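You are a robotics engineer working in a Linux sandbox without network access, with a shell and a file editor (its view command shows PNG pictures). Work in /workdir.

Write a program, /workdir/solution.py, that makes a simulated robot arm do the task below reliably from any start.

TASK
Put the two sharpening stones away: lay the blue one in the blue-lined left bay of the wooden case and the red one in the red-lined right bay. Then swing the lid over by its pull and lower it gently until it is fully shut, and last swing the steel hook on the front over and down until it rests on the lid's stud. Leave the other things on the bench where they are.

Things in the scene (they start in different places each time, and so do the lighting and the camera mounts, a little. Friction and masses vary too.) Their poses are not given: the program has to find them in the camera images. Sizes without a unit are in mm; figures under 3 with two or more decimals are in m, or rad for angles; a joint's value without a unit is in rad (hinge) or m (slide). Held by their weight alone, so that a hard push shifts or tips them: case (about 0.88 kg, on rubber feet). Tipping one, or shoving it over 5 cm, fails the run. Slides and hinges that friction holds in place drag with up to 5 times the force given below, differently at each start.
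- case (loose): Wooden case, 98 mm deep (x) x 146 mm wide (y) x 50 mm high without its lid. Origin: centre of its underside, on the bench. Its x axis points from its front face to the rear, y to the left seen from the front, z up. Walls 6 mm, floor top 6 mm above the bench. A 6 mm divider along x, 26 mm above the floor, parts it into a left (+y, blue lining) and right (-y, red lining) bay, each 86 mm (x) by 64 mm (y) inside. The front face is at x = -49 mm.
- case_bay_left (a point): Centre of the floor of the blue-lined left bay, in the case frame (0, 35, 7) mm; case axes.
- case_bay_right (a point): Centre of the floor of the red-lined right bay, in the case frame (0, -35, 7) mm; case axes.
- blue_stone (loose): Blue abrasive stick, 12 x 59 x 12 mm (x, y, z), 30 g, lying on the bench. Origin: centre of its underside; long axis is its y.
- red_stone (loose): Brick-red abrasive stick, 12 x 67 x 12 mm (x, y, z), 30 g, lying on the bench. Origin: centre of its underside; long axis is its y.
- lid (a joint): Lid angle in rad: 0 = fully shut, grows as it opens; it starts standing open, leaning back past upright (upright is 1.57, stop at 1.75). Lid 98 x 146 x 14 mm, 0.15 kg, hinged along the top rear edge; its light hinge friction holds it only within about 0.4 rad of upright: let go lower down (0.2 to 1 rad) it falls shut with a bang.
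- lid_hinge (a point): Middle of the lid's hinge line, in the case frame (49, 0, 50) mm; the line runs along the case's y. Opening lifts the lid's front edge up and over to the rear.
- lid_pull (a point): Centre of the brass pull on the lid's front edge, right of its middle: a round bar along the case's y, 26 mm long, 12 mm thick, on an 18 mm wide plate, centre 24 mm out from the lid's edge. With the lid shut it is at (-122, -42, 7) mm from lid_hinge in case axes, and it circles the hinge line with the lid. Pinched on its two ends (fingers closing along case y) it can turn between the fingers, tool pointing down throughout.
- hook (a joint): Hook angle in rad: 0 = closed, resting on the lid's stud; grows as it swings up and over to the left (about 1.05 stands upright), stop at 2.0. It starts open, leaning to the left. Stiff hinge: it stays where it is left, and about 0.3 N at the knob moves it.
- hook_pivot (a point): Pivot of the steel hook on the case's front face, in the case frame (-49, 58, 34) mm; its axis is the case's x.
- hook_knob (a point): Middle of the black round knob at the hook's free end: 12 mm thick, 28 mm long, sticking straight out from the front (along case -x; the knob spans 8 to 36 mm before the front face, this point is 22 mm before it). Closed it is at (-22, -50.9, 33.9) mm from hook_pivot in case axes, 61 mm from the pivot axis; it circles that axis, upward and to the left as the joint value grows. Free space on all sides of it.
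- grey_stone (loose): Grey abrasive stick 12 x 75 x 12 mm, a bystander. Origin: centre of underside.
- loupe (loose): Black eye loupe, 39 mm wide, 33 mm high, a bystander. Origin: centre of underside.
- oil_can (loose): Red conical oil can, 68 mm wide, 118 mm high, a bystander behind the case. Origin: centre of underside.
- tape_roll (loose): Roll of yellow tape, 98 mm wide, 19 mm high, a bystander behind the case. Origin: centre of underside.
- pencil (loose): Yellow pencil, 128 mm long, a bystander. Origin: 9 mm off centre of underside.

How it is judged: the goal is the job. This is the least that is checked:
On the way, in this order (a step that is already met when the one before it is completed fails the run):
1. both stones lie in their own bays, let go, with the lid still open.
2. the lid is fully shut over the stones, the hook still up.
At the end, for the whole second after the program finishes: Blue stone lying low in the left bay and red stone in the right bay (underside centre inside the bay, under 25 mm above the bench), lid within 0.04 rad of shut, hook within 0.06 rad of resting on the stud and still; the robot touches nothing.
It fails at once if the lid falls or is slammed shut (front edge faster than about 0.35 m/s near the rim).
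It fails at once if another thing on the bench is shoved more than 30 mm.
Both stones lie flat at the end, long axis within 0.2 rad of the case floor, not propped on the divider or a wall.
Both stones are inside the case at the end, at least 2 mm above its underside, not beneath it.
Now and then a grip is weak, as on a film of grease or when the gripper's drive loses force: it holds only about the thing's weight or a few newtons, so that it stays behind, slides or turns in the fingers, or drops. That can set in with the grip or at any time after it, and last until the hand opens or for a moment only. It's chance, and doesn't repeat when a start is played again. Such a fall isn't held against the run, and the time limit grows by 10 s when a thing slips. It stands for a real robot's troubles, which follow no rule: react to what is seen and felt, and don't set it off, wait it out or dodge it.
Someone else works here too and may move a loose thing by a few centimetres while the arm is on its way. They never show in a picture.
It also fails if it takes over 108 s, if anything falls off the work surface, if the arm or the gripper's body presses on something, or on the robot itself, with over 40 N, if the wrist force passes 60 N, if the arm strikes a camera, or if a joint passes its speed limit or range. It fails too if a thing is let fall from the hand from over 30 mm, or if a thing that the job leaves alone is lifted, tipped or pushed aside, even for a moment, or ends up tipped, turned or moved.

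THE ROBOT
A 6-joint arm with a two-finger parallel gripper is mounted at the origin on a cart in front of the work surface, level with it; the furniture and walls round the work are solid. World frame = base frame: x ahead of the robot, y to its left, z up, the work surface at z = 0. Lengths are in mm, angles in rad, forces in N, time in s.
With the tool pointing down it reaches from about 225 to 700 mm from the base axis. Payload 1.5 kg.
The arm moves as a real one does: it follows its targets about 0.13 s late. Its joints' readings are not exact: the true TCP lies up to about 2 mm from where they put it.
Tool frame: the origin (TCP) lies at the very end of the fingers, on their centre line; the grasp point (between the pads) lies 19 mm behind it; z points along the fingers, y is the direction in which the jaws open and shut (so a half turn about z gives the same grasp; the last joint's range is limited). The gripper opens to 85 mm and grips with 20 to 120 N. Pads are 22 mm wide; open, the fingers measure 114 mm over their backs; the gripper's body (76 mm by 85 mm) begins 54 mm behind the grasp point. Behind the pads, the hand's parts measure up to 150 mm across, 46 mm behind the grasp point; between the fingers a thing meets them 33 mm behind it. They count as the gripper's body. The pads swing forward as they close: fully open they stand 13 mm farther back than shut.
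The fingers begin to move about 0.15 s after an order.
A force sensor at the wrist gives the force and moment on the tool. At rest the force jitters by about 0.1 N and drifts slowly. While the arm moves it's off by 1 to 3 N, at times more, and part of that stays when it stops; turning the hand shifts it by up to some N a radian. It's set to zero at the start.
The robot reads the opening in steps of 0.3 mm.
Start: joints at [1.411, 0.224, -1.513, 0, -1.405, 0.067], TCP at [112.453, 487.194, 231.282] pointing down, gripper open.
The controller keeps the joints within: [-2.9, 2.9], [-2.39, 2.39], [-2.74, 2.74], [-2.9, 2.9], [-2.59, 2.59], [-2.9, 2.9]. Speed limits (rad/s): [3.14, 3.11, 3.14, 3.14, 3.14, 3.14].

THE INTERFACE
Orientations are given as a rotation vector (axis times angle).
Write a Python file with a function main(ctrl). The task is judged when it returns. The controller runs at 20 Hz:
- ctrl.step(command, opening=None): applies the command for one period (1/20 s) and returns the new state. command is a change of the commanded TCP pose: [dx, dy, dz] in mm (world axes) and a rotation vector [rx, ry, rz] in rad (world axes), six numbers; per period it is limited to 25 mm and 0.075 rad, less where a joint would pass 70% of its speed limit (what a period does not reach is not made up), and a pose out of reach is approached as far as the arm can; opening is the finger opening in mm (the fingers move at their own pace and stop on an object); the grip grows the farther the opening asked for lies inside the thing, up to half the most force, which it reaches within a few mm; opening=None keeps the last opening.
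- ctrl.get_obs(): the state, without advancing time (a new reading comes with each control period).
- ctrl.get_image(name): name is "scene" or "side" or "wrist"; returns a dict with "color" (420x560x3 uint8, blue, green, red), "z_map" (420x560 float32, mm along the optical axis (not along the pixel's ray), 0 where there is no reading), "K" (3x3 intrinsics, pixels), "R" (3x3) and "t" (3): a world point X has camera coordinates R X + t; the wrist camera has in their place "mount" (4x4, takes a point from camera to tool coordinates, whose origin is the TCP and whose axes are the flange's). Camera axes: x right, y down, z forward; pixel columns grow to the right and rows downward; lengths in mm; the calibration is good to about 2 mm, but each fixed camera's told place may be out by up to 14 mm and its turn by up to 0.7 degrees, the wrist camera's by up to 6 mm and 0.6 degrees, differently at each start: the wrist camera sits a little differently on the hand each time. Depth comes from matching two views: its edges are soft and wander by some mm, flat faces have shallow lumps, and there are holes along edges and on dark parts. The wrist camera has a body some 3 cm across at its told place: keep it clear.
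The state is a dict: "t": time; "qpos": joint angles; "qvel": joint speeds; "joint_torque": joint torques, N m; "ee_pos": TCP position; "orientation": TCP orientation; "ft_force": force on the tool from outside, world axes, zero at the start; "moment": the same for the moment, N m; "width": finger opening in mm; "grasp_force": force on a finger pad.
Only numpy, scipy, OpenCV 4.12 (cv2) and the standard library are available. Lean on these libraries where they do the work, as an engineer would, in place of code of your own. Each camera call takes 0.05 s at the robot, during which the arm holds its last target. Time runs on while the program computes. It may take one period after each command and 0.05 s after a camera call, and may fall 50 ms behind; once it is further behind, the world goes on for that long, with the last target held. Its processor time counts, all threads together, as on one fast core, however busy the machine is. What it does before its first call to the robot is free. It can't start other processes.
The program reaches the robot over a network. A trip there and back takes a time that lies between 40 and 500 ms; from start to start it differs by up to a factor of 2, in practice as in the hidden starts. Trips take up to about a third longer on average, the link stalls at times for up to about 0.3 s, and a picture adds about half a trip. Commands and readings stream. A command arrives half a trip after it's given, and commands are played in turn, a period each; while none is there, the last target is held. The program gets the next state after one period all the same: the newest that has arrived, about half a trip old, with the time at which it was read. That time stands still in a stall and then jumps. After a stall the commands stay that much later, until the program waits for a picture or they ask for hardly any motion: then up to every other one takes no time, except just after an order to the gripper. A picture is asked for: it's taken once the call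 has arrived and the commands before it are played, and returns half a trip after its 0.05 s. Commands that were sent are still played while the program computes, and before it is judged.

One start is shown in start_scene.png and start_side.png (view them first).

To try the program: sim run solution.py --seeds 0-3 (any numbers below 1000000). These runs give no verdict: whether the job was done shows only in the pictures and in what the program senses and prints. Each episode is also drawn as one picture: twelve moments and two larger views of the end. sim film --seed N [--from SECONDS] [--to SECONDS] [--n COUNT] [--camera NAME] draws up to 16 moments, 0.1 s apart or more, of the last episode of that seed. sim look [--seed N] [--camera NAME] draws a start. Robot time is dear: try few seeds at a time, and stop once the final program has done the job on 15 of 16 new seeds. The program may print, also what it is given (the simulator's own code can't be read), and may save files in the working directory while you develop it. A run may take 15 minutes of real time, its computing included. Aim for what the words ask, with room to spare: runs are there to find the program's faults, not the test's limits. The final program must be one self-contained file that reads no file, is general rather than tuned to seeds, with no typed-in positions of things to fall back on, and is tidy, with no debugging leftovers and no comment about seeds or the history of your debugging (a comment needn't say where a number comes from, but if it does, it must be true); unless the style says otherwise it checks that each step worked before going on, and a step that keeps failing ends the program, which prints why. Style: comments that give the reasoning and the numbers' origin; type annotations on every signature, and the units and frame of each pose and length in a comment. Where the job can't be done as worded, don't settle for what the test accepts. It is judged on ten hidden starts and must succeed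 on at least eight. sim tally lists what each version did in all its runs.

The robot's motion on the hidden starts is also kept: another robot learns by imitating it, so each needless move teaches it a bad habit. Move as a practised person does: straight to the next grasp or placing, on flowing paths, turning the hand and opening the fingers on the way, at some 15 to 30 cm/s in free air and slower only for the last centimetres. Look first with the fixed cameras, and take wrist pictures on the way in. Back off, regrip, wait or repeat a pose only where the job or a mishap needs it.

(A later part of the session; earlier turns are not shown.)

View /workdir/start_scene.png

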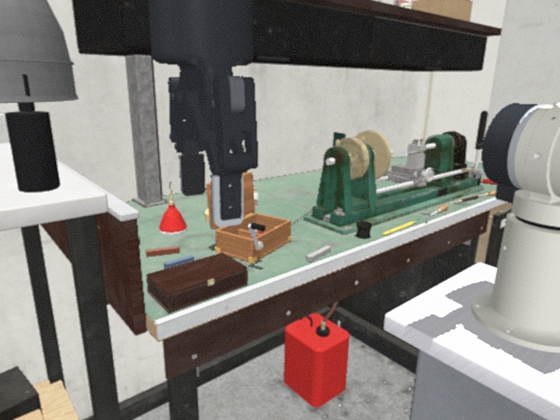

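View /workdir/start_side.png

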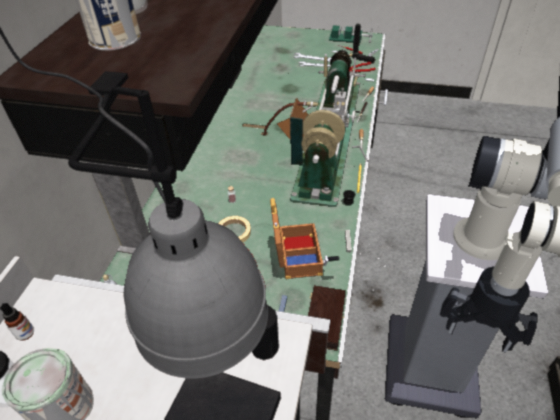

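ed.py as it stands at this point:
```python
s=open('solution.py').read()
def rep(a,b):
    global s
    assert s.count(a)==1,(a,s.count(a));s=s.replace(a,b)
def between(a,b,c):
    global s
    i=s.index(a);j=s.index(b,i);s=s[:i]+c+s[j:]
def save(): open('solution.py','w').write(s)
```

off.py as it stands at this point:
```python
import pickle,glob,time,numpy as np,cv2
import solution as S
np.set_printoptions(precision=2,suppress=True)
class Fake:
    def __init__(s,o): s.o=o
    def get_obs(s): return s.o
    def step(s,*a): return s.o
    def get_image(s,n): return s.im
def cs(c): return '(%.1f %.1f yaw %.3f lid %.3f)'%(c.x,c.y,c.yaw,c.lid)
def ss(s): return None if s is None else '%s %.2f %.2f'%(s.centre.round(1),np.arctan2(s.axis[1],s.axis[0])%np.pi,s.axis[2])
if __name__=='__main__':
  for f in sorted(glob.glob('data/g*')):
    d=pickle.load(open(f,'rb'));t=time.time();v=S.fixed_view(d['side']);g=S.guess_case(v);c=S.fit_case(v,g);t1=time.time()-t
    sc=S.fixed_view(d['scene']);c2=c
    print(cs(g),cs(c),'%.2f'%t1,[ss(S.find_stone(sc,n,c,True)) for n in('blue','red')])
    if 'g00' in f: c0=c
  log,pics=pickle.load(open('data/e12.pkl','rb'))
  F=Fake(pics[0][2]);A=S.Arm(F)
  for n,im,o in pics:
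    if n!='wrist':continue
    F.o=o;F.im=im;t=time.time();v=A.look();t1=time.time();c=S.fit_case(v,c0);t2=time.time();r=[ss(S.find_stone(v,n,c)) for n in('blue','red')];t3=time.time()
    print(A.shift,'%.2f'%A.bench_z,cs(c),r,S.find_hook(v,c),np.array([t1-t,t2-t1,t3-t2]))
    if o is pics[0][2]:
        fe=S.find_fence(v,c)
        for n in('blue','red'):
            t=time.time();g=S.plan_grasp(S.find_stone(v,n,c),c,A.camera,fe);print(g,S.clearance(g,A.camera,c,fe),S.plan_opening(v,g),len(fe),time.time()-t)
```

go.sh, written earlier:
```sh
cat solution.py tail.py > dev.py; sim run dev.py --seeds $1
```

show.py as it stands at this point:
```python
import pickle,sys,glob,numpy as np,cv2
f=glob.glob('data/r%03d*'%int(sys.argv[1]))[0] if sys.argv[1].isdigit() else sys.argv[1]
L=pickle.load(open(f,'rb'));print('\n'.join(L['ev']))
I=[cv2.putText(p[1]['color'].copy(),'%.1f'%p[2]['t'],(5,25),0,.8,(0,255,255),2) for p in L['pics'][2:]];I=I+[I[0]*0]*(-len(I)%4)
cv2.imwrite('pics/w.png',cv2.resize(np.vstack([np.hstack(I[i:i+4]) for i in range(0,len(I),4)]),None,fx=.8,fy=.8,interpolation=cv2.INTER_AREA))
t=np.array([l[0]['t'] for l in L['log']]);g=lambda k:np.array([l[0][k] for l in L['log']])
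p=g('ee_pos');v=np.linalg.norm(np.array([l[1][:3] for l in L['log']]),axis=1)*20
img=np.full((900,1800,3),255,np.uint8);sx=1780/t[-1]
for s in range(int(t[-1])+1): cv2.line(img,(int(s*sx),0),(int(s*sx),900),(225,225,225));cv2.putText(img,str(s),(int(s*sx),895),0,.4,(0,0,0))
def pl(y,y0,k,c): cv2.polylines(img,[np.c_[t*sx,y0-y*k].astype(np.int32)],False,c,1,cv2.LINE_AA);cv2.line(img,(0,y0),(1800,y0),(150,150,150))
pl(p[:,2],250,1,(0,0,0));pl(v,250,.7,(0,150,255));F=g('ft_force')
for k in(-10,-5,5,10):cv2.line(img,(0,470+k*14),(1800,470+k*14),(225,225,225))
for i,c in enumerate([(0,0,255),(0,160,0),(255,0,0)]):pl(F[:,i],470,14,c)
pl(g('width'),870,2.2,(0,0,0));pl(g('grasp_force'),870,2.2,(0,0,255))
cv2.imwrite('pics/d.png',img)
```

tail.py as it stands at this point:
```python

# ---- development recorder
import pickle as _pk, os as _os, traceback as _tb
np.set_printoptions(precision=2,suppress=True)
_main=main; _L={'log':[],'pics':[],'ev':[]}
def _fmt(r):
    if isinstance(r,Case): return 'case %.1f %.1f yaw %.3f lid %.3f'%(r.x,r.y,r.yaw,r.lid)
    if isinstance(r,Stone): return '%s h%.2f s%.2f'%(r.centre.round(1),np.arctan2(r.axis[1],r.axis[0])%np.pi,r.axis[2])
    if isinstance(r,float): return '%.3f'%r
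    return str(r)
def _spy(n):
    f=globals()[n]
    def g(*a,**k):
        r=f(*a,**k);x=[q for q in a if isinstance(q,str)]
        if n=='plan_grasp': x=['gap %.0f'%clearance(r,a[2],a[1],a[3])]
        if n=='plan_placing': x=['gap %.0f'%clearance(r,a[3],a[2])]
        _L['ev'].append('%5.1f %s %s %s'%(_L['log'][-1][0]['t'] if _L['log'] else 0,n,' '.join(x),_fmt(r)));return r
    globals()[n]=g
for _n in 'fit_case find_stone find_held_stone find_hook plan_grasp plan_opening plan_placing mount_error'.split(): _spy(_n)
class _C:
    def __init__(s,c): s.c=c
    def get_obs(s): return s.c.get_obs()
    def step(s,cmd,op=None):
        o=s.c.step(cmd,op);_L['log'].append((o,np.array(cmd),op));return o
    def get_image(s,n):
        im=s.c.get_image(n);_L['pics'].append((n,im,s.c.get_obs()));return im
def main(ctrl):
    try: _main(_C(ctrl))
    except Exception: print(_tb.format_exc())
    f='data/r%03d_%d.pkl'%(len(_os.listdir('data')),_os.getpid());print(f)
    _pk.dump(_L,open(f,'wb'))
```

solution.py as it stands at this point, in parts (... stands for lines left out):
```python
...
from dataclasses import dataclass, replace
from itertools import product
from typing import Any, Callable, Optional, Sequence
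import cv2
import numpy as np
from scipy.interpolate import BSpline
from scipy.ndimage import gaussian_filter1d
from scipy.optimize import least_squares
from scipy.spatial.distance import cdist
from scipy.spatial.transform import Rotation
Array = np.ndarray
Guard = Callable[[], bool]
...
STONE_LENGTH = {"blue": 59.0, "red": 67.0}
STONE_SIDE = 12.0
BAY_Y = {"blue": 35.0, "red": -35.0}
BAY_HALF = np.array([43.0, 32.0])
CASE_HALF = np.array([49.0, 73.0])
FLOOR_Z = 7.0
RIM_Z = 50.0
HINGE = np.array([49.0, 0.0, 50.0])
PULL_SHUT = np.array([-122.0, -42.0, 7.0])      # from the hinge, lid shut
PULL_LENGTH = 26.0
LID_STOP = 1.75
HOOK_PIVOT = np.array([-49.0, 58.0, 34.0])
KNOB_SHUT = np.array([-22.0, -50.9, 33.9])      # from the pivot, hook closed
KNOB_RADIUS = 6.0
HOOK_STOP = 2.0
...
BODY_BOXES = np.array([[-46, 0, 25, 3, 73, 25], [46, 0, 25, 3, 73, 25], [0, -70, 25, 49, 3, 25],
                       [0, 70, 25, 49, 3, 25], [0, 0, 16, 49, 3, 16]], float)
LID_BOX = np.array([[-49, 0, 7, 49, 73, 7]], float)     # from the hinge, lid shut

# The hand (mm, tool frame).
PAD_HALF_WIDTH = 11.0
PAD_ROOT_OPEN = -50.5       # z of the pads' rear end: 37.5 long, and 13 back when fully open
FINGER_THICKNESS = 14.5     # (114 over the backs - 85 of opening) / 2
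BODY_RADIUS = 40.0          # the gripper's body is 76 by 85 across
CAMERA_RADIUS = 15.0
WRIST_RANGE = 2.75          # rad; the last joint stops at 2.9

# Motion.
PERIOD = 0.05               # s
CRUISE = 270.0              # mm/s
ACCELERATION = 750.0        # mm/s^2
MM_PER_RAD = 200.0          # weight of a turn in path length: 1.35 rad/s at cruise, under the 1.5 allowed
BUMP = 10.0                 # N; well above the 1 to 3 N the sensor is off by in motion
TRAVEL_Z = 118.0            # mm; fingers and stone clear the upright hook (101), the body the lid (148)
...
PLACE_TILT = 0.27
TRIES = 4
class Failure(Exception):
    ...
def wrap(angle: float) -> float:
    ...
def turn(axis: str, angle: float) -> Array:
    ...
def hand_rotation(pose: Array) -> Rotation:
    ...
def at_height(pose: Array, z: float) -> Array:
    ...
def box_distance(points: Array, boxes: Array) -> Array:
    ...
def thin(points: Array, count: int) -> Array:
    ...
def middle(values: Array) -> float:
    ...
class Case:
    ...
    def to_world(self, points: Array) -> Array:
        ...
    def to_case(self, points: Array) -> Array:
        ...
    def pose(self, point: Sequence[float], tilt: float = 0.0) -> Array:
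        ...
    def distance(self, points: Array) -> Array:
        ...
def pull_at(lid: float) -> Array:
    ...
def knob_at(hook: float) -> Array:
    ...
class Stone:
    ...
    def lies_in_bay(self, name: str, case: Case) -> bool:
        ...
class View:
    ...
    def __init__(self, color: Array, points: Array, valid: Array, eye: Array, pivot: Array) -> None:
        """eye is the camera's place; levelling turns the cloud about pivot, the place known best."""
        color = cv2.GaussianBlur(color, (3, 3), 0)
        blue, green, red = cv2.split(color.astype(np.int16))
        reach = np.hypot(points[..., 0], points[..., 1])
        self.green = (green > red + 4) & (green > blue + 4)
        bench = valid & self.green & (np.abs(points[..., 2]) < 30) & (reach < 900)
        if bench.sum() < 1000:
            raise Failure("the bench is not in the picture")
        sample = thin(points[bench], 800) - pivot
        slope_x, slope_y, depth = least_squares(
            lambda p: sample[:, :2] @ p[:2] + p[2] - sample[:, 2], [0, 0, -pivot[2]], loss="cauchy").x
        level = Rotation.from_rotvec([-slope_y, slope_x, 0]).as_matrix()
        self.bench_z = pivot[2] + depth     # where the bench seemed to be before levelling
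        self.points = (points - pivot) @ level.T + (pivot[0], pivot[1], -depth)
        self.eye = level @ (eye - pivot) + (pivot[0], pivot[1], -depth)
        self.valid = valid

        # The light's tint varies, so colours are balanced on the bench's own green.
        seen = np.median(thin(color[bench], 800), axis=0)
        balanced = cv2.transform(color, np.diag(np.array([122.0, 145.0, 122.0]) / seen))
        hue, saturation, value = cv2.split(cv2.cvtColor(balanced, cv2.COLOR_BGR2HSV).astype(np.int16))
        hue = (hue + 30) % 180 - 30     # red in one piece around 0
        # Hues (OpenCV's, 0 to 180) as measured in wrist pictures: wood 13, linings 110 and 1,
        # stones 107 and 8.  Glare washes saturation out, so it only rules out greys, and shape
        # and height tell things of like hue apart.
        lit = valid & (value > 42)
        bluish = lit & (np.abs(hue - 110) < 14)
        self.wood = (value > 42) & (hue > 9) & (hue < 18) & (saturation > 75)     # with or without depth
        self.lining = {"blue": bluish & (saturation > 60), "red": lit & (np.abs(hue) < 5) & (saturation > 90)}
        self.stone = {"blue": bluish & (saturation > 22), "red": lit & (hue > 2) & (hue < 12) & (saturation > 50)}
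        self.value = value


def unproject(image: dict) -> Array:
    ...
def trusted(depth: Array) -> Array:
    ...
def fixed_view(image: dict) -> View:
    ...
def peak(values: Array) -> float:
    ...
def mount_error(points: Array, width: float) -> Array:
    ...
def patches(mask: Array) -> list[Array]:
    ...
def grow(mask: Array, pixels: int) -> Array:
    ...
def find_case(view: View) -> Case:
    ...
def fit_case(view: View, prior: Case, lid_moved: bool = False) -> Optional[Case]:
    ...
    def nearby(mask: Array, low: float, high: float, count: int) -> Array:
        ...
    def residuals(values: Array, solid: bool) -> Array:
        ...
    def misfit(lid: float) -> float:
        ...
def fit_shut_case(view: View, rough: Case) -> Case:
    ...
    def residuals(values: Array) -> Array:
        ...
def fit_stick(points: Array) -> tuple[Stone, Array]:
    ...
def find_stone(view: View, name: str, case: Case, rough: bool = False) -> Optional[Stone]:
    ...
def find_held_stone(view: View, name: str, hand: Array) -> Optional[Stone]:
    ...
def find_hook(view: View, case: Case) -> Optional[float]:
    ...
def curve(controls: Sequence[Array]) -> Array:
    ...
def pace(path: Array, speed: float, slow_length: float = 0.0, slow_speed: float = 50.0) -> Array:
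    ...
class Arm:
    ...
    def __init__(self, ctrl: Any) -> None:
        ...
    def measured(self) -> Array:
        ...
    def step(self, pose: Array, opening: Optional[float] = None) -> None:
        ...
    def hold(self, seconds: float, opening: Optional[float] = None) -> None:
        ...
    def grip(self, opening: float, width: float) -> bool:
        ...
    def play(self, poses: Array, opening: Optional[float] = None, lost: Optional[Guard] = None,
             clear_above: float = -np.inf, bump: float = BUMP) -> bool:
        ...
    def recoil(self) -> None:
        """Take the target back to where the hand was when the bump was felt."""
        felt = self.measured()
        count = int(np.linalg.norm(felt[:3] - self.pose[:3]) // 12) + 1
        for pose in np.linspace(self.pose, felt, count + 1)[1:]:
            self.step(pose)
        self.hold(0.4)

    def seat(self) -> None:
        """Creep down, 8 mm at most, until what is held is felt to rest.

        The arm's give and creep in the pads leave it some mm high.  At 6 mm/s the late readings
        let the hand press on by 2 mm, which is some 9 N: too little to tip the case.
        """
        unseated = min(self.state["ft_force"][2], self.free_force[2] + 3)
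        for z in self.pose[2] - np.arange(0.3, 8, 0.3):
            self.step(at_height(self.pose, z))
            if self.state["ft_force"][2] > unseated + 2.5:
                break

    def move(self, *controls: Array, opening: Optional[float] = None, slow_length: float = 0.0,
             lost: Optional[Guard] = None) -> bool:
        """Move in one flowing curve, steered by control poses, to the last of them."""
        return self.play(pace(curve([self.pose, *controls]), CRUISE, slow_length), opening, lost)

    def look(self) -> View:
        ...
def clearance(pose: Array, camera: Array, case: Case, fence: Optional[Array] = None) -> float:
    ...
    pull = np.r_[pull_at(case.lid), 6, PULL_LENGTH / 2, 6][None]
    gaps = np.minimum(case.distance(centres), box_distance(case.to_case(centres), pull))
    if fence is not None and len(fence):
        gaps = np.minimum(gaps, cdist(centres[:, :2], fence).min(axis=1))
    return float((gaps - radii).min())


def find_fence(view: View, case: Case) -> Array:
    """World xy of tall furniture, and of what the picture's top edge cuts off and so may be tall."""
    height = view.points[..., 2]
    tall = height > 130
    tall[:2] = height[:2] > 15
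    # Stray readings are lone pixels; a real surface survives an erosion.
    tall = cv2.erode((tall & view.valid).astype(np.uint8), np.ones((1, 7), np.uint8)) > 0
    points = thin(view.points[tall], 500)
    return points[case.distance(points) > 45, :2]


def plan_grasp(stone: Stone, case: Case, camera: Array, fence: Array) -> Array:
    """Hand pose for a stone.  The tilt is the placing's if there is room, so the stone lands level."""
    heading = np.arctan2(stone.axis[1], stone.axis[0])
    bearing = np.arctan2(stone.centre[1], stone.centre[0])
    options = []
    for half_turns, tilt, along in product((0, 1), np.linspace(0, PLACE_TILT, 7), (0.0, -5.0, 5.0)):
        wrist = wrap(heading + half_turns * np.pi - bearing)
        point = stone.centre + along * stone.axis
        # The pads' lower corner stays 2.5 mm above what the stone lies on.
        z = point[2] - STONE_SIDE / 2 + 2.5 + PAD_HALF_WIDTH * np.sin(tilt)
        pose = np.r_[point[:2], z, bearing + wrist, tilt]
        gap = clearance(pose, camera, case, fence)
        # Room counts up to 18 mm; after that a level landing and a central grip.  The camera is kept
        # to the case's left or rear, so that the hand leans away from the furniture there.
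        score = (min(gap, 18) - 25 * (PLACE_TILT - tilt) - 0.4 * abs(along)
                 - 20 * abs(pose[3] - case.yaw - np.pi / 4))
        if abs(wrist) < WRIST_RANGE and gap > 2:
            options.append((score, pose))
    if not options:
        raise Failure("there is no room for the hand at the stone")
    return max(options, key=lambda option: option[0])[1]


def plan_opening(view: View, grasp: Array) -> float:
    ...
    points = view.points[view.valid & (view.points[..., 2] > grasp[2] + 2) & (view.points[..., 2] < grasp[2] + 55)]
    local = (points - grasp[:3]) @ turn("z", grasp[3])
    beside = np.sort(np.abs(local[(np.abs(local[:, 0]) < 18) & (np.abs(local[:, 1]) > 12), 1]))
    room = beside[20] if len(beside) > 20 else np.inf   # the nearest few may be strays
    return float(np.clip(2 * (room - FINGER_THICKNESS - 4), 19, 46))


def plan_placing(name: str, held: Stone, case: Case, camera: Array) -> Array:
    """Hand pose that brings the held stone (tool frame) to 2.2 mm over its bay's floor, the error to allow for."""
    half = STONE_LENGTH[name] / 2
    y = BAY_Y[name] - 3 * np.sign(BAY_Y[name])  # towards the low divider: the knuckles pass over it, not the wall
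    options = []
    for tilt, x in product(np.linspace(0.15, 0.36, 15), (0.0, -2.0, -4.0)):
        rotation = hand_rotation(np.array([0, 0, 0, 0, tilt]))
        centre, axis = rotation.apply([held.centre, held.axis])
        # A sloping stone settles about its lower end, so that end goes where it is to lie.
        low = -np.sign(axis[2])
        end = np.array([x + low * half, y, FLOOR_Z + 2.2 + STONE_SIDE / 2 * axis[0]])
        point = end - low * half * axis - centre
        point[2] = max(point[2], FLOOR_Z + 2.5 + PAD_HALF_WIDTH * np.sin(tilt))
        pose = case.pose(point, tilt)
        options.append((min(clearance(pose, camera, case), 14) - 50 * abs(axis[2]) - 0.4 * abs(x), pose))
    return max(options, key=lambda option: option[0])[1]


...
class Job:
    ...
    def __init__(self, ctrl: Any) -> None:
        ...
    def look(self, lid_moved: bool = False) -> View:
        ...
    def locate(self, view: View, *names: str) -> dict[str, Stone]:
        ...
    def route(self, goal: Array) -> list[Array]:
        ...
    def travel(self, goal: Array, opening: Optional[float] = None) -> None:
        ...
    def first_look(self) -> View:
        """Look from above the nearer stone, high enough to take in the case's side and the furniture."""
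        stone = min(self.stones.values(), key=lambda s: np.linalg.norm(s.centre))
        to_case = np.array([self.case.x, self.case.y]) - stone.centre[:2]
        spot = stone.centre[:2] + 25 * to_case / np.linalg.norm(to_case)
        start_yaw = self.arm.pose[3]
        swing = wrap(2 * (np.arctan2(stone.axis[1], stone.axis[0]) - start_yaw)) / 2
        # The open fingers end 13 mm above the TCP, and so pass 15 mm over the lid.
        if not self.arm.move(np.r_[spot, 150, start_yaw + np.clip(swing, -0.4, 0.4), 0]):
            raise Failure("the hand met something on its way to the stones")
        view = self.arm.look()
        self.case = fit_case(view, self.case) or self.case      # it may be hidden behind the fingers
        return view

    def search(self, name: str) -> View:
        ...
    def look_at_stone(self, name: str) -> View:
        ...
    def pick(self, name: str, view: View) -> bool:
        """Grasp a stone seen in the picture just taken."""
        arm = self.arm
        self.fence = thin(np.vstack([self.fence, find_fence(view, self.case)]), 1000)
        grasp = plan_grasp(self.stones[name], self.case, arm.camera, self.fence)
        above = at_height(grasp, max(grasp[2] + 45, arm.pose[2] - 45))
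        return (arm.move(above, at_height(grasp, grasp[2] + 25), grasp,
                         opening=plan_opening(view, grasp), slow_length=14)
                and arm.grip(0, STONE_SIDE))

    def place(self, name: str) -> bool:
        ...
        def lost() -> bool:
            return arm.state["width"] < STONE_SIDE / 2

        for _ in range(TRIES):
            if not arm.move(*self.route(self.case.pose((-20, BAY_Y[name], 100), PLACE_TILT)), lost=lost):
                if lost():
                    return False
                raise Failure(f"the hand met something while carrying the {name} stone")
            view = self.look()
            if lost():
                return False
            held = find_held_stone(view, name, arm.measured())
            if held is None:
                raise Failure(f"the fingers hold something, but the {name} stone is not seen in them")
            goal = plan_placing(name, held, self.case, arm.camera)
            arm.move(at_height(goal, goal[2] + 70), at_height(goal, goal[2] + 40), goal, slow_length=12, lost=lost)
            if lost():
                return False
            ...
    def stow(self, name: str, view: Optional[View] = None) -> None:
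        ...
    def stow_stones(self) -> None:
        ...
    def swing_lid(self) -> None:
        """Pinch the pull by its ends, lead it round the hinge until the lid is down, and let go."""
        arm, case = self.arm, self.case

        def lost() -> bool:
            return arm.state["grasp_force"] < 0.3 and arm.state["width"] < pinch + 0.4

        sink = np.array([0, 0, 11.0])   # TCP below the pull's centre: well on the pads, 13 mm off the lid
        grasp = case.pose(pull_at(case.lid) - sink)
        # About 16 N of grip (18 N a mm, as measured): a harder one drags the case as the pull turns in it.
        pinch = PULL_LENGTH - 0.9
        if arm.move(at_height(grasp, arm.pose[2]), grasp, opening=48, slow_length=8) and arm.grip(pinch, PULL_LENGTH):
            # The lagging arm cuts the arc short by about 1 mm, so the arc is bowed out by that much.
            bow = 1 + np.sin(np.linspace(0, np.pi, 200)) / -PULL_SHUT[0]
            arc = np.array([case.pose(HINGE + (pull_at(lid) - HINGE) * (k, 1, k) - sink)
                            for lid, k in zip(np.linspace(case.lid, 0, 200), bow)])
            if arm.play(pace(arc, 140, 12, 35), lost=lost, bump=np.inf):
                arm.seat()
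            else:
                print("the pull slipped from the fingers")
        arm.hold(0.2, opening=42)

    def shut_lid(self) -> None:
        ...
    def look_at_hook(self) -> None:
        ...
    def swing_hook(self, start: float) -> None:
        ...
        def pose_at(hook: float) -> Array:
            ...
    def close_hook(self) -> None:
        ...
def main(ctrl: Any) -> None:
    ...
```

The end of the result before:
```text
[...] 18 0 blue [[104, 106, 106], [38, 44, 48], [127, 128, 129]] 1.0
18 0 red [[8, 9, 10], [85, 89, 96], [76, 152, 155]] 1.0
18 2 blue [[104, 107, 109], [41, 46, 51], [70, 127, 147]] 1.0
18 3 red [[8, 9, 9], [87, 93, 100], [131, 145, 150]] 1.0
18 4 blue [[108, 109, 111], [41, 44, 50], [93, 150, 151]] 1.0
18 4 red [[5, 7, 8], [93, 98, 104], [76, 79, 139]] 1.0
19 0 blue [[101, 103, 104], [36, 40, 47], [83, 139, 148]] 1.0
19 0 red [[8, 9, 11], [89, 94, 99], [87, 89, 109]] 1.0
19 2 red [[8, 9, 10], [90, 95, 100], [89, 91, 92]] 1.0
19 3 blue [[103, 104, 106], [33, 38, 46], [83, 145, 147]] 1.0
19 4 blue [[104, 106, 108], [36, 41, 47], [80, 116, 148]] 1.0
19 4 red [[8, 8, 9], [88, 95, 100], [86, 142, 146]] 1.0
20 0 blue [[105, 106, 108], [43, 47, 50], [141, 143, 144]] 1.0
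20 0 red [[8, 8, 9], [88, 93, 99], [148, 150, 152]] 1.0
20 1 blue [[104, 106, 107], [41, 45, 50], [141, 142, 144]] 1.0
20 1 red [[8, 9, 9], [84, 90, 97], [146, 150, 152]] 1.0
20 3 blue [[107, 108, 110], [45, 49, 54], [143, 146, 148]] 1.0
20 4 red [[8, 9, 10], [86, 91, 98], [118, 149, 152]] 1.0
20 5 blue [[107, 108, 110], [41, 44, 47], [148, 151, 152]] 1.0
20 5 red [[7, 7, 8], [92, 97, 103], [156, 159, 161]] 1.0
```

```bash
cd /workdir; python3 - <<'E'
from ed import *
rep('''        self.stone = {"blue": bluish & (saturation > 22), "red": lit & (hue > 2) & (hue < 12) & (saturation > 50)}
''','''        self.stone = {"blue": bluish & (saturation > 22),
                      "red": lit & (hue > 2) & (hue < np.where(saturation < 110, 16, 12)) & (saturation > 50)}
''')
save()
E
cat > summ.py <<'E'
import pickle,sys,glob,numpy as np
for r in sys.argv[1:]:
    L=pickle.load(open(glob.glob('data/r%03d*'%int(r))[0],'rb'));print('==',r)
    ev=L['ev'];print(' | '.join(e.split('plan_')[1].replace('   ',' ')[:60] for e in ev if 'gap' in e))
    print(' | '.join(e.strip() for e in ev if 'hook' in e or ('fit_case' in e and float(e[:5])>17)))
E
sh go.sh 6-11 | grep -v drawn; python3 summ.py 21 22 23 24 25 26; python3 show.py 21 > /dev/null
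```

View /workdir/pics/d.png

```text
seed 6: ran (32.73 s, 1.12 s of it while the program computed)
  peaks (forces smoothed over 0.04 s; joint_speed as a share of its limit): {'wrist_N': 20.37, 'joint_speed': 0.46}
  printed:
    done: stones in their bays, lid shut, hook closed
    data/r022_1807.pkl
seed 7: ran (31.19 s, 1.14 s of it while the program computed)
  peaks (forces smoothed over 0.04 s; joint_speed as a share of its limit): {'wrist_N': 16.03, 'joint_speed': 0.5}
  printed:
    done: stones in their bays, lid shut, hook closed
    data/r021_1811.pkl
seed 8: ran (32.67 s, 1.19 s of it while the program computed)
  peaks (forces smoothed over 0.04 s; joint_speed as a share of its limit): {'wrist_N': 25.24, 'joint_speed': 0.42}; upsets: ['blue_stone was moved 16 mm at 3.0 s']
  printed:
    done: stones in their bays, lid shut, hook closed
    data/r023_1809.pkl
seed 9: ran (32.31 s, 1.08 s of it while the program computed)
  peaks (forces smoothed over 0.04 s; joint_speed as a share of its limit): {'wrist_N': 23.46, 'joint_speed': 0.42}; upsets: ['blue_stone was moved 22 mm at 2.5 s']
  printed:
    done: stones in their bays, lid shut, hook closed
    data/r024_1808.pkl
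seed 10: ran (40.88 s, 1.2 s of it while the program computed)
  peaks (forces smoothed over 0.04 s; joint_speed as a share of its limit): {'wrist_N': 23.98, 'joint_speed': 0.47}
  printed:
    the red stone slipped from the fingers
    the red stone slipped from the fingers
    done: stones in their bays, lid shut, hook closed
    data/r026_1840.pkl
seed 11: ran (31.62 s, 0.83 s of it while the program computed)
  peaks (forces smoothed over 0.04 s; joint_speed as a share of its limit): {'wrist_N': 18.01, 'joint_speed': 0.48}
  printed:
    done: stones in their bays, lid shut, hook closed
    data/r025_1848.pkl
6 run
== 21
grasp gap 30 [501.04 354.84 5.99 1.41 0.27] | placing gap 13 [498.29 151.32  16.26 0.14 0.3 ] | grasp gap 18 [577.15 340.92 4.83 1.8  0.18] | grasp gap 18 [577.27 341.02 4.97 1.79 0.18] | placing gap 14 [489.37 213.83  14.77 0.13 0.24]
19.3 fit_case  case 493.0 183.3 yaw 0.136 lid 1.652 | 25.2 fit_case  case 495.1 183.9 yaw 0.138 lid -0.001 | 25.2 find_hook  1.793 | 29.5 fit_case  case 494.8 184.1 yaw 0.139 lid -0.001 | 29.5 find_hook  0.007
== 22
grasp gap 42 [509.96 346.98 6.   1.46 0.27] | placing gap 24 [485.82 180.34  15.77 0.18 0.27] | grasp gap 23 [575.64 329.07 5.91 1.81 0.27] | grasp gap 23 [576. 329.02 5.86 1.81 0.27] | placing gap 17 [496.93 117.82  15.7  0.18 0.27]
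20.1 fit_case  case 490.9 149.7 yaw 0.175 lid 1.741 | 26.6 fit_case  case 492.2 149.8 yaw 0.170 lid -0.001 | 26.6 find_hook  1.674 | 30.8 fit_case  case 492.1 150.0 yaw 0.172 lid -0.001 | 30.8 find_hook  0.004
== 23
grasp gap 17 [517.45 351.06 3.9  1.46 0.09] | placing gap 15 [475.56 218.23  16.99 0.29 0.22] | grasp gap 20 [569.3  340.68 3.96 1.39 0.09] | grasp gap 22 [570.1  342.29 4.04 1.38 0.09] | placing gap 15 [494.55 157.1 20.51 0.29 0.3 ]
19.7 fit_case  case 484.5 187.7 yaw 0.291 lid 1.663 | 26.5 fit_case  case 487.4 186.9 yaw 0.297 lid 0.000 | 26.5 find_hook  1.490 | 30.8 fit_case  case 487.6 186.8 yaw 0.300 lid 0.000 | 30.8 find_hook  0.002
== 24
grasp gap 43 [486.75 345.87 5.9  1.86 0.27] | placing gap 23 [491.71 176.18  15.76 0.29 0.27] | grasp gap 23 [567.77 339.28 5.72 1.26 0.27] | grasp gap 24 [568.57 340.1  5.9  1.26 0.27] | placing gap 15 [511.58 115.99  15.2  0.3  0.27]
19.6 fit_case  case 501.3 144.6 yaw 0.293 lid 1.732 | 26.1 fit_case  case 501.7 146.1 yaw 0.294 lid -0.001 | 26.1 find_hook  1.545 | 30.4 fit_case  case 502.0 145.8 yaw 0.295 lid 0.000 | 30.4 find_hook  0.001
== 25
grasp gap 37 [498.77 356.87 5.79 1.3  0.27] | placing gap 26 [477.31 190.59  16.04 0.07 0.29] | grasp gap 33 [578.84 345.73 5.89 1.56 0.27] | grasp gap 34 [579.36 346.67 5.88 1.56 0.27] | placing gap 17 [482.07 126.39  15.84 0.07 0.27]
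19.2 fit_case  case 478.1 159.4 yaw 0.071 lid 1.741 | 25.5 fit_case  case 479.3 159.5 yaw 0.061 lid -0.000 | 25.5 find_hook  1.660 | 29.8 fit_case  case 479.4 159.3 yaw 0.063 lid -0.001 | 29.8 find_hook  0.002
== 26
grasp gap 50 [503.39 329.34 5.85 1.45 0.27] | grasp gap 50 [503.39 329.34 5.85 1.45 0.27] | grasp gap 51 [502.45 329.16 5.83 1.45 0.27] | grasp gap 51 [502.45 329.16 5.83 1.45 0.27] | grasp gap 51 [501.04 329.   5.75 1.44 0.27] | placing gap 14 [507.61 109.31  15.41 0.11 0.27] | grasp gap 42 [572.67 357.87 5.85 1.8  0.27] | grasp gap 42 [572.88 358.77 5.82 1.81 0.27] | placing gap 21 [500.22 172.54  15.68 0.11 0.27]
25.0 fit_case  case 502.5 140.6 yaw 0.110 lid 1.707 | 28.1 fit_case  case 503.0 141.8 yaw 0.110 lid 1.711 | 34.5 fit_case  case 504.8 142.1 yaw 0.096 lid -0.000 | 34.5 find_hook  1.577 | 38.8 fit_case  case 504.5 141.7 yaw 0.098 lid -0.001 | 38.8 find_hook  0.004
```

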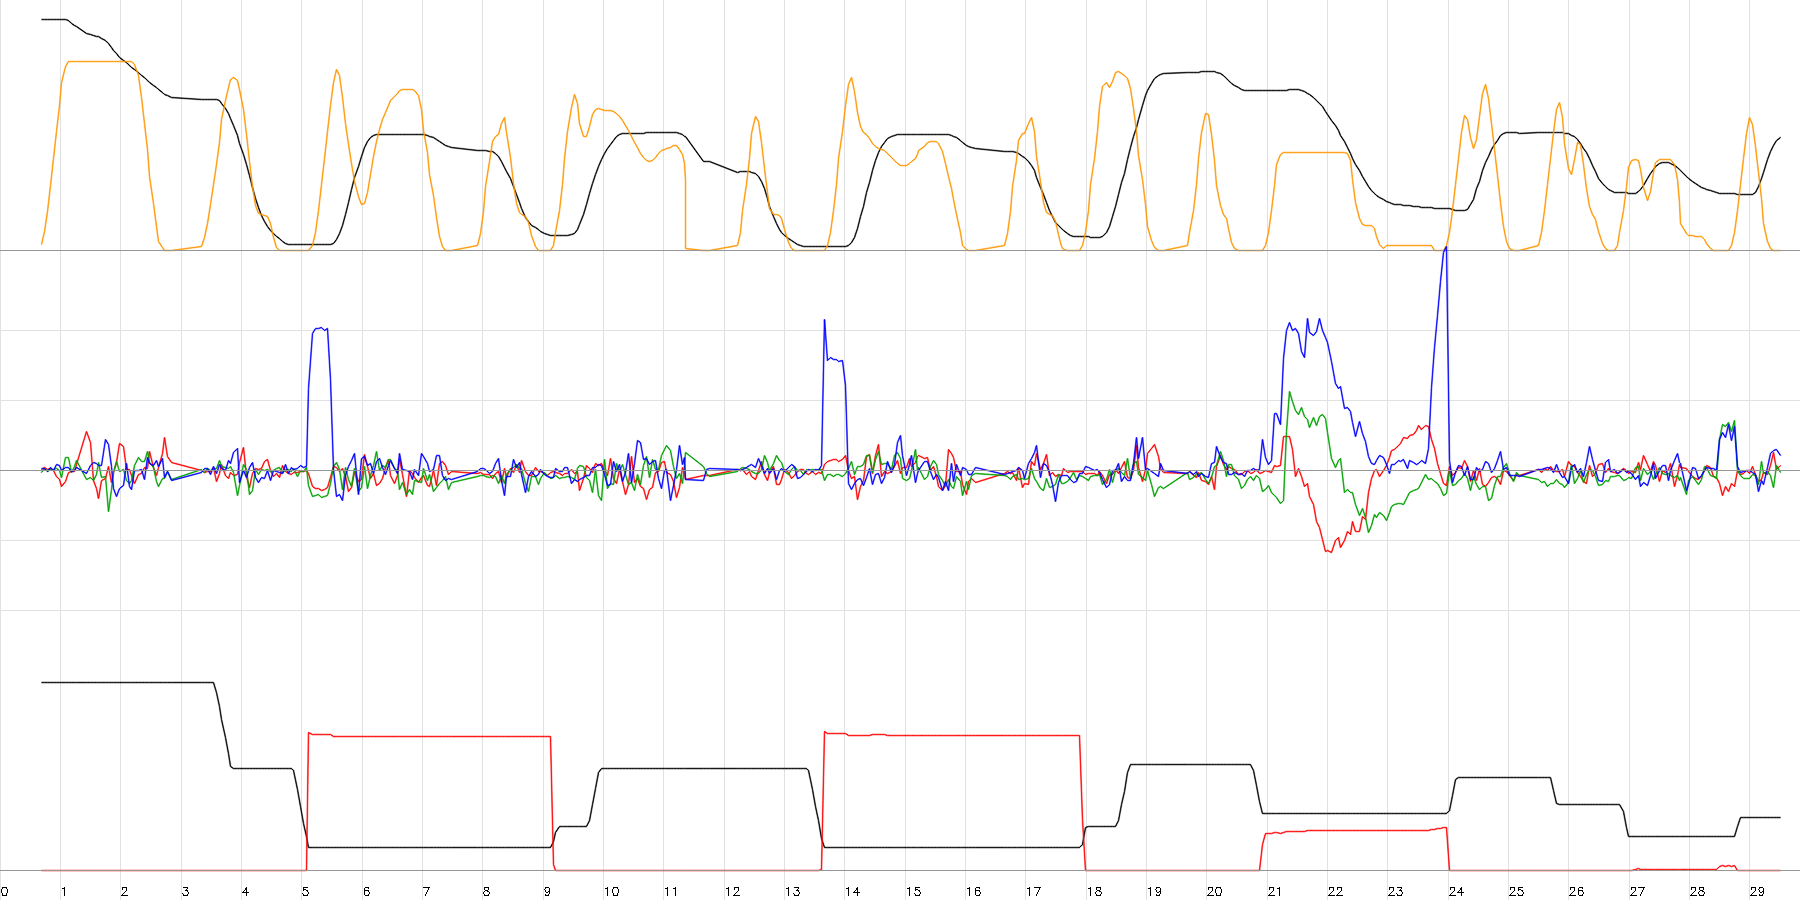

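```bash
cd /workdir; python3 - <<'E'
from off import *
import re
for r,tn,mv in((20,2.7,19),(17,2.1,25),(23,3.0,16),(24,2.5,22)):
    L=pickle.load(open(glob.glob('data/r%03d*'%r)[0],'rb'));t=np.array([l[0]['t'] for l in L['log']]+[L['pics'][2][2]['t']]);p=np.array([l[0]['ee_pos'] for l in L['log']]+[L['pics'][2][2]['ee_pos']]);o=np.argsort(t,kind='stable');t=t[o];p=p[o]
    q=np.array([np.interp(tn,t,c) for c in p.T]);b=[np.array(re.search(r'\[(.*)\]',e).group(1).split(),float) for e in L['ev'] if 'find_stone blue' in e][:2];rr=[np.array(re.search(r'\[(.*)\]',e).group(1).split(),float) for e in L['ev'] if 'find_stone red' in e][:2]
    old=b[0]+rr[1]-rr[0];print(r,tn,q,'old',old,'new',b[1],'d3 %.0f d2 %.0f'%(np.linalg.norm(q-old),np.linalg.norm((q-old)[:2])),'pic',L['pics'][2][2]['t'],'t0',t[0])
for r in range(21,27):
    L=pickle.load(open(glob.glob('data/r%03d*'%r)[0],'rb'));log=L['log']
    k=[i for i,l in enumerate(log) if abs(l[1][2]+.3)<1e-6];k0=k[0]
    print(r,len(k)*.3,[(round(log[i][0]['ee_pos'][2],1),round(log[i][0]['ft_force'][2],1)) for i in range(k0+2,k[-1]+10,2)].__repr__().replace('np.float64',''))
E
```

```bash
cd /workdir; sim film --seed 8 --from 23.5 --to 26 --n 12 --camera scene; python3 show.py 26 | sed -n 4,30p
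```

```text
20 2.7 [466.37 342.9  158.35] old [577.3 345.1   5.7] new [587.1 337.3   6.4] d3 189 d2 111 pic 3.175 t0 0.8167
17 2.1 [354.06 383.13 181.61] old [576.9 329.5   7.3] new [563.6 349.3   6.3] d3 288 d2 229 pic 3.0583 t0 0.625
23 3.0 [444.21 343.67 164.41] old [507.1 337.6   6.4] new [517.4 351.1   6.4] d3 170 d2 63 pic 3.6417 t0 0.95
24 2.5 [415.05 364.34 169.79] old [505.2 357.4   7.6] new [486.8 345.9   6.5] d3 186 d2 90 pic 3.2583 t0 0.7167
21 4.8 [((46.3), (0.4)), ((45.4), (0.7)), ((44.9), (0.7)), ((44.2), (0.7)), ((43.5), (0.4)), ((42.9), (0.7)), ((42.2), (1.5)), ((42.0), (8.8)), ((41.8), (13.5)), ((41.7), (16.0)), ((40.6), (-0.9)), ((39.7), (0.3))]
22 4.5 [((48.4), (0.8)), ((46.4), (1.1)), ((45.9), (1.0)), ((45.4), (1.0)), ((44.8), (1.1)), ((44.0), (0.9)), ((43.5), (6.1)), ((43.3), (11.2)), ((43.1), (16.0)), ((43.0), (19.2)), ((42.3), (1.1))]
23 7.8 [((53.9), (2.3)), ((50.9), (2.3)), ((48.7), (1.9)), ((48.1), (2.2)), ((47.4), (2.1)), ((46.8), (2.1)), ((46.2), (1.9)), ((45.6), (1.7)), ((45.1), (1.9)), ((44.4), (2.0)), ((43.7), (2.0)), ((43.2), (2.1)), ((42.6), (6.0)), ((42.5), (11.3)), ((42.3), (16.1)), ((42.2), (19.8)), ((42.0), (8.0))]
24 6.6 [((52.4), (1.9)), ((50.3), (1.5)), ((48.6), (1.8)), ((48.0), (1.9)), ((47.4), (1.6)), ((46.8), (1.4)), ((46.1), (1.9)), ((45.8), (1.7)), ((44.9), (1.4)), ((44.3), (1.5)), ((44.0), (8.9)), ((43.9), (11.4)), ((43.7), (17.7)), ((43.6), (20.9)), ((43.3), (1.0))]
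25 4.8 [((49.4), (1.1)), ((47.6), (1.1)), ((46.6), (1.1)), ((45.9), (1.3)), ((45.3), (1.0)), ((44.7), (1.4)), ((44.1), (1.2)), ((43.7), (7.8)), ((43.5), (12.8)), ((43.3), (17.8)), ((42.8), (-0.6)), ((41.4), (0.2))]
26 5.1 [((50.6), (0.6)), ((47.5), (0.6)), ((46.1), (0.9)), ((45.6), (0.7)), ((45.3), (0.7)), ((44.2), (0.6)), ((43.6), (0.7)), ((43.3), (5.7)), ((43.1), (11.4)), ((43.0), (14.9)), ((42.8), (20.6)), ((42.6), (23.8))]
```

```text
picture: /workdir/pics/part_0_8.png
  2.9 mount_error  [-4.48 -3.59  1.94]
  2.9 fit_case  case 502.7 140.9 yaw 0.110 lid 1.708
  2.9 find_stone blue [572.7 357.9   6.4] h1.80 s0.01
  2.9 find_stone red [503.4 329.3   6.4] h1.45 s-0.00
  2.9 find_stone red [503.4 329.3   6.4] h1.45 s-0.00
  2.9 plan_grasp gap 50 [503.39 329.34   5.85   1.45   0.27]
  2.9 plan_opening  46.000
  6.5 plan_grasp gap 50 [503.39 329.34   5.85   1.45   0.27]
  7.5 find_stone red [502.4 329.2   6.4] h1.45 s-0.01
  7.5 plan_grasp gap 51 [502.45 329.16   5.83   1.45   0.27]
  7.5 plan_opening  46.000
 10.5 plan_grasp gap 51 [502.45 329.16   5.83   1.45   0.27]
 11.3 find_stone red [501.  329.    6.3] h1.44 s-0.01
 11.3 plan_grasp gap 51 [501.04 329.     5.75   1.44   0.27]
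 11.3 plan_opening  46.000
 15.8 fit_case  case 503.1 141.0 yaw 0.110 lid 1.707
 15.8 find_held_stone red [-1.  -0.  -0.1] h0.00 s0.27
 15.8 plan_placing gap 14 [507.61 109.31  15.41   0.11   0.27]
 17.6 plan_grasp gap 42 [572.67 357.87   5.85   1.8    0.27]
 20.3 find_stone blue [572.9 358.8   6.4] h1.81 s0.00
 20.3 plan_grasp gap 42 [572.88 358.77   5.82   1.81   0.27]
 20.3 plan_opening  46.000
 25.0 fit_case  case 502.5 140.6 yaw 0.110 lid 1.707
 25.0 find_held_stone blue [-1.3 -0.   0.1] h0.00 s0.26
 25.0 plan_placing gap 21 [500.22 172.54  15.68   0.11   0.27]
 28.1 fit_case  case 503.0 141.8 yaw 0.110 lid 1.711
 28.1 find_stone blue [499.9 172.8  12.8] h0.10 s-0.00
```

View /workdir/pics/part_0_8.png

View /workdir/pics/d.png

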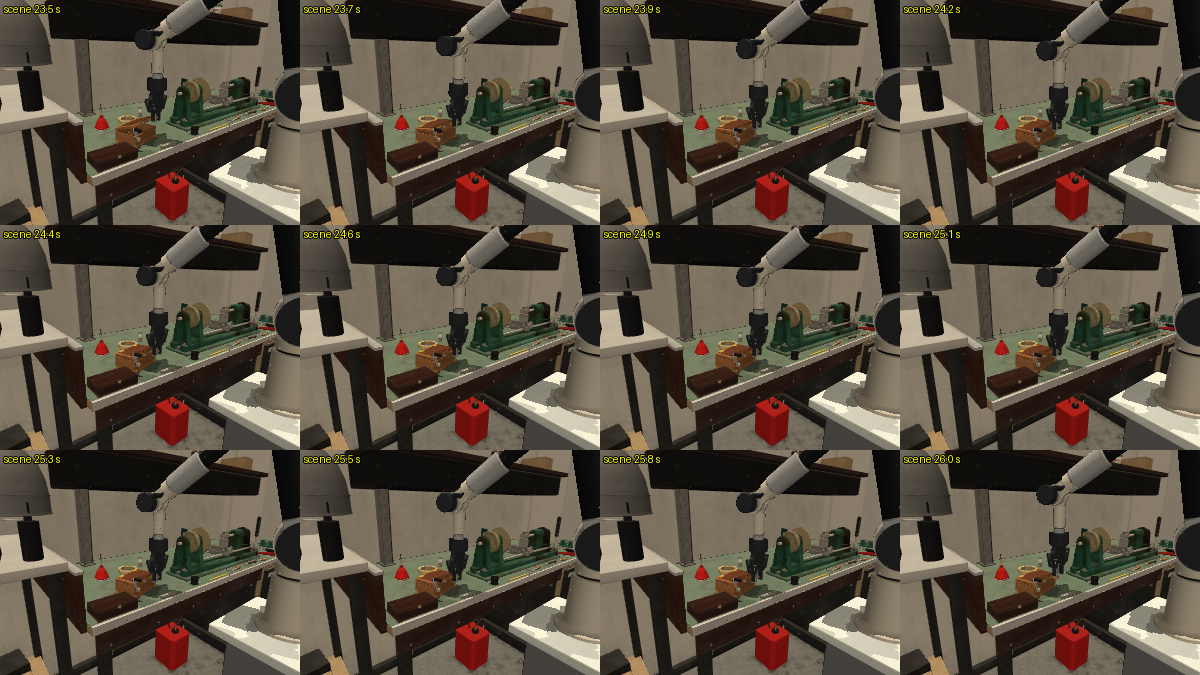

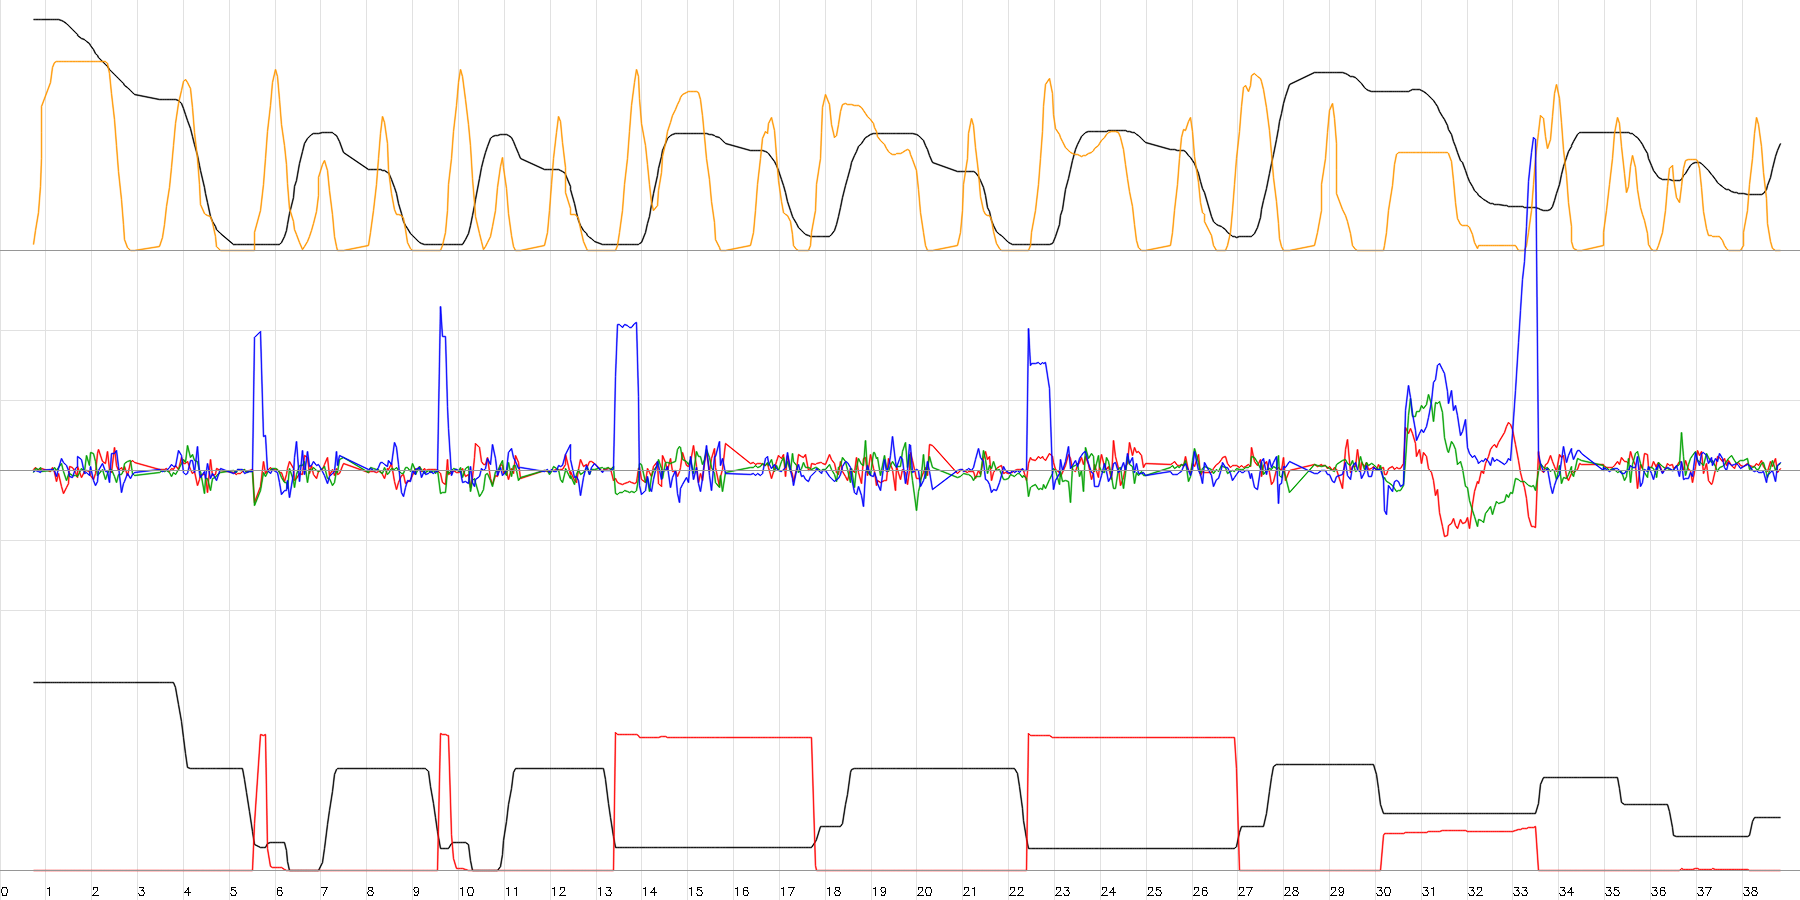

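```bash
cd /workdir; python3 - <<'E'
from ed import *
between("    def seat(self)","    def move(self",'''    def seat(self) -> None:
        """Creep down until what is held is felt to rest, or the grip goes, or the pads' length is used up.

        Readings come some 0.4 s late and the arm gives about 1 mm to 8 N, so 4 mm/s ends at about 15 N.
        """
        unseated = min(self.state["ft_force"][2], self.free_force[2] + 3)
        for z in self.pose[2] - np.arange(1, 110) * 4 * PERIOD:
            self.step(at_height(self.pose, z))
            if self.state["ft_force"][2] > unseated + 2.5 or self.state["grasp_force"] < 3:
                break

''')
rep('''            # The lagging arm cuts the arc short by about 1 mm, so the arc is bowed out by that much.
''','''            # The lagging arm cuts the arc short by about 1 mm, so the arc is bowed out by that much.
            # The turning pull creeps up the pads by 2 mm or more, so the arc runs on by that much.
''')
rep("np.linspace(case.lid, 0, 200), bow)","np.linspace(case.lid, -0.016, 200), bow)")
rep('''def find_fence(''','''def finger_gap(pose: Array, opening: float, case: Case) -> float:
    """Least gap (mm) from the case to the outside of the fingers and their knuckles."""
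    corners = np.array([(side_x * x, side_y * (opening / 2 + y), z) for x, y, z in FINGER_OUTLINE
                        for side_x, side_y in product((-1, 0, 1), (-1, 1))])
    return float(case.distance(hand_rotation(pose).apply(corners) + pose[:3]).min())


def find_fence(''')
rep('''BODY_RADIUS = 40.0 ''','''# A finger's outer edge, read off wrist depth pictures: (half width x, y beyond the pad's face, z).
FINGER_OUTLINE = [(11, 14.5, -3), (11, 14.5, -15), (11, 14.5, -28), (11, 14.5, -40), (14, 24, -48),
                  (14, 34, -56), (14, 42, -68), (18, 50, -82)]
NARROWEST = 19.0            # least opening that comes down over a stone with room for error
BODY_RADIUS = 40.0 ''')
rep("(0.0, -5.0, 5.0)):","(0.0, -6.0, 6.0, -14.0, 14.0)):")
rep('''        wrist = wrap(heading + half_turns * np.pi - bearing)
''','''        wrist = wrap(heading + half_turns * np.pi - bearing)
        if abs(wrist) > WRIST_RANGE:
            continue
''')
between("        gap = clearance(pose, camera, case, fence)","def plan_placing",'''        # A level landing and a central grip are wanted.  The camera is kept to the case's left or
        # rear, so that the hand leans away from the furniture there.
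        cost = 25 * (PLACE_TILT - tilt) + 0.6 * abs(along) + 20 * abs(pose[3] - case.yaw - np.pi / 4)
        options.append((cost, pose))
    best, best_cost = None, np.inf
    for cost, pose in sorted(options, key=lambda option: option[0]):
        if cost >= best_cost:
            break
        # Each mm short of 18 mm of room for the hand, or of 5 mm for the fingers, adds to the cost.
        hand, fingers = clearance(pose, camera, case, fence), finger_gap(pose, NARROWEST, case)
        cost += max(18 - hand, 0) + 4 * max(5 - fingers, 0)
        if hand > 2 and fingers > 0.5 and cost < best_cost:
            best, best_cost = pose, cost
    if best is None:
        raise Failure("there is no room for the hand at the stone")
    return best


def plan_opening(view: View, grasp: Array, case: Case) -> float:
    """The widest opening up to 46 mm at which the fingers come down clear of the stone's neighbours."""
    points = view.points[view.valid & (view.points[..., 2] > grasp[2] + 2) & (view.points[..., 2] < grasp[2] + 55)]
    local = (points - grasp[:3]) @ turn("z", grasp[3])
    beside = np.sort(np.abs(local[(np.abs(local[:, 0]) < 18) & (np.abs(local[:, 1]) > 12), 1]))
    room = beside[20] if len(beside) > 20 else np.inf   # the nearest few may be strays
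    opening = NARROWEST
    while opening < 46 and opening / 2 + FINGER_THICKNESS + 5 < room and finger_gap(grasp, opening + 3, case) > 3:
        opening += 3
    return opening


''')
rep("plan_opening(view, grasp)","plan_opening(view, grasp, self.case)")
between("        # The open fingers end 13 mm above",'''            raise Failure("the hand met something on its way''','''        pose = np.r_[spot, 110, start_yaw + np.clip(swing, -0.4, 0.4), 0]
        if finger_gap(pose, 85, self.case) < 35:    # too near the lid for what the fixed cameras can tell
            pose[2] = 150                           # the open fingers end 13 mm higher: 15 mm over the lid
        if not self.arm.move(pose):
''')
rep('''            if lost():
                return False
            held = find_held_stone(view, name, arm.measured())
            if held is None:
''','''            held = find_held_stone(view, name, arm.measured())
            if held is None:
                arm.hold(0.6)       # if it has only just fallen, the fingers will close now
            if lost():
                return False
            if held is None:
''')
save()
E
sed -i "s/if n=='plan_grasp'/if n=='plan_grasp'/" tail.py
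cat > inj.py <<'E'

# ---- fault injection: the wrapper opens the gripper briefly, unknown to the program
_step=_C.step;_S={'grips':0,'was':False,'n':0,'done':False,'left':0,'op':None,'mode':None}
def _inj(s,cmd,op=None):
    o=s.c.get_obs();g=o['grasp_force']>8
    if op is not None:_S['op']=op
    if g and not _S['was']:_S['grips']+=1;_S['n']=0
    _S['was']=g;_S['n']+=1
    if not _S['done'] and _S['grips']==GRIP and _S['n']==WHEN:_S['done']=True;_S['left']=3;print('inject at',round(o['t'],1))
    if _S['left']>0:op=o['width']+6 if _S['left']==3 else None;_S['left']-=1;_S['after']=True
    elif _S.pop('after',False):op=_S['op']
    return _step(s,cmd,op)
_C.step=_inj
E
cat > goi.sh <<'E'
(cat solution.py tail.py; echo "GRIP=$2;WHEN=$3"; cat inj.py) > devi_$1.py; sim run devi_$1.py --seeds $1 | grep -v drawn
E
sh goi.sh 12 1 20; sh goi.sh 13 1 30; sh goi.sh 14 2 42; sh goi.sh 15 3 3
```

```text
seed 12: ran (36.56 s, 1.02 s of it while the program computed)
  peaks (forces smoothed over 0.04 s; joint_speed as a share of its limit): {'wrist_N': 16.9, 'joint_speed': 0.43}
  printed:
    inject at 6.0
    the red stone slipped from the fingers
    looking for the red stone
    done: stones in their bays, lid shut, hook closed
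    data/r027_2007.pkl
1 run
seed 13: ran (41.38 s, 1.75 s of it while the program computed)
  peaks (forces smoothed over 0.04 s; joint_speed as a share of its limit): {'wrist_N': 14.83, 'joint_speed': 0.49}; upsets: ['blue_stone was moved 32 mm at 2.2 s']
  printed:
    inject at 6.7
    the red stone slipped from the fingers
    looking for the red stone
    looking for the blue stone
    done: stones in their bays, lid shut, hook closed
    data/r028_2030.pkl
1 run
seed 14: ran (33.02 s, 2.17 s of it while the program computed)
  peaks (forces smoothed over 0.04 s; joint_speed as a share of its limit): {'wrist_N': 12.71, 'joint_speed': 0.43}
  printed:
    inject at 16.1
    the red stone slipped from the fingers
    looking for the red stone
    done: stones in their bays, lid shut, hook closed
    data/r029_2053.pkl
1 run
seed 15: ran (36.39 s, 1.19 s of it while the program computed)
  peaks (forces smoothed over 0.04 s; joint_speed as a share of its limit): {'wrist_N': 25.45, 'joint_speed': 0.5}
  printed:
    inject at 22.1
    the pull slipped from the fingers
    done: stones in their bays, lid shut, hook closed
    data/r030_2076.pkl
1 run
```

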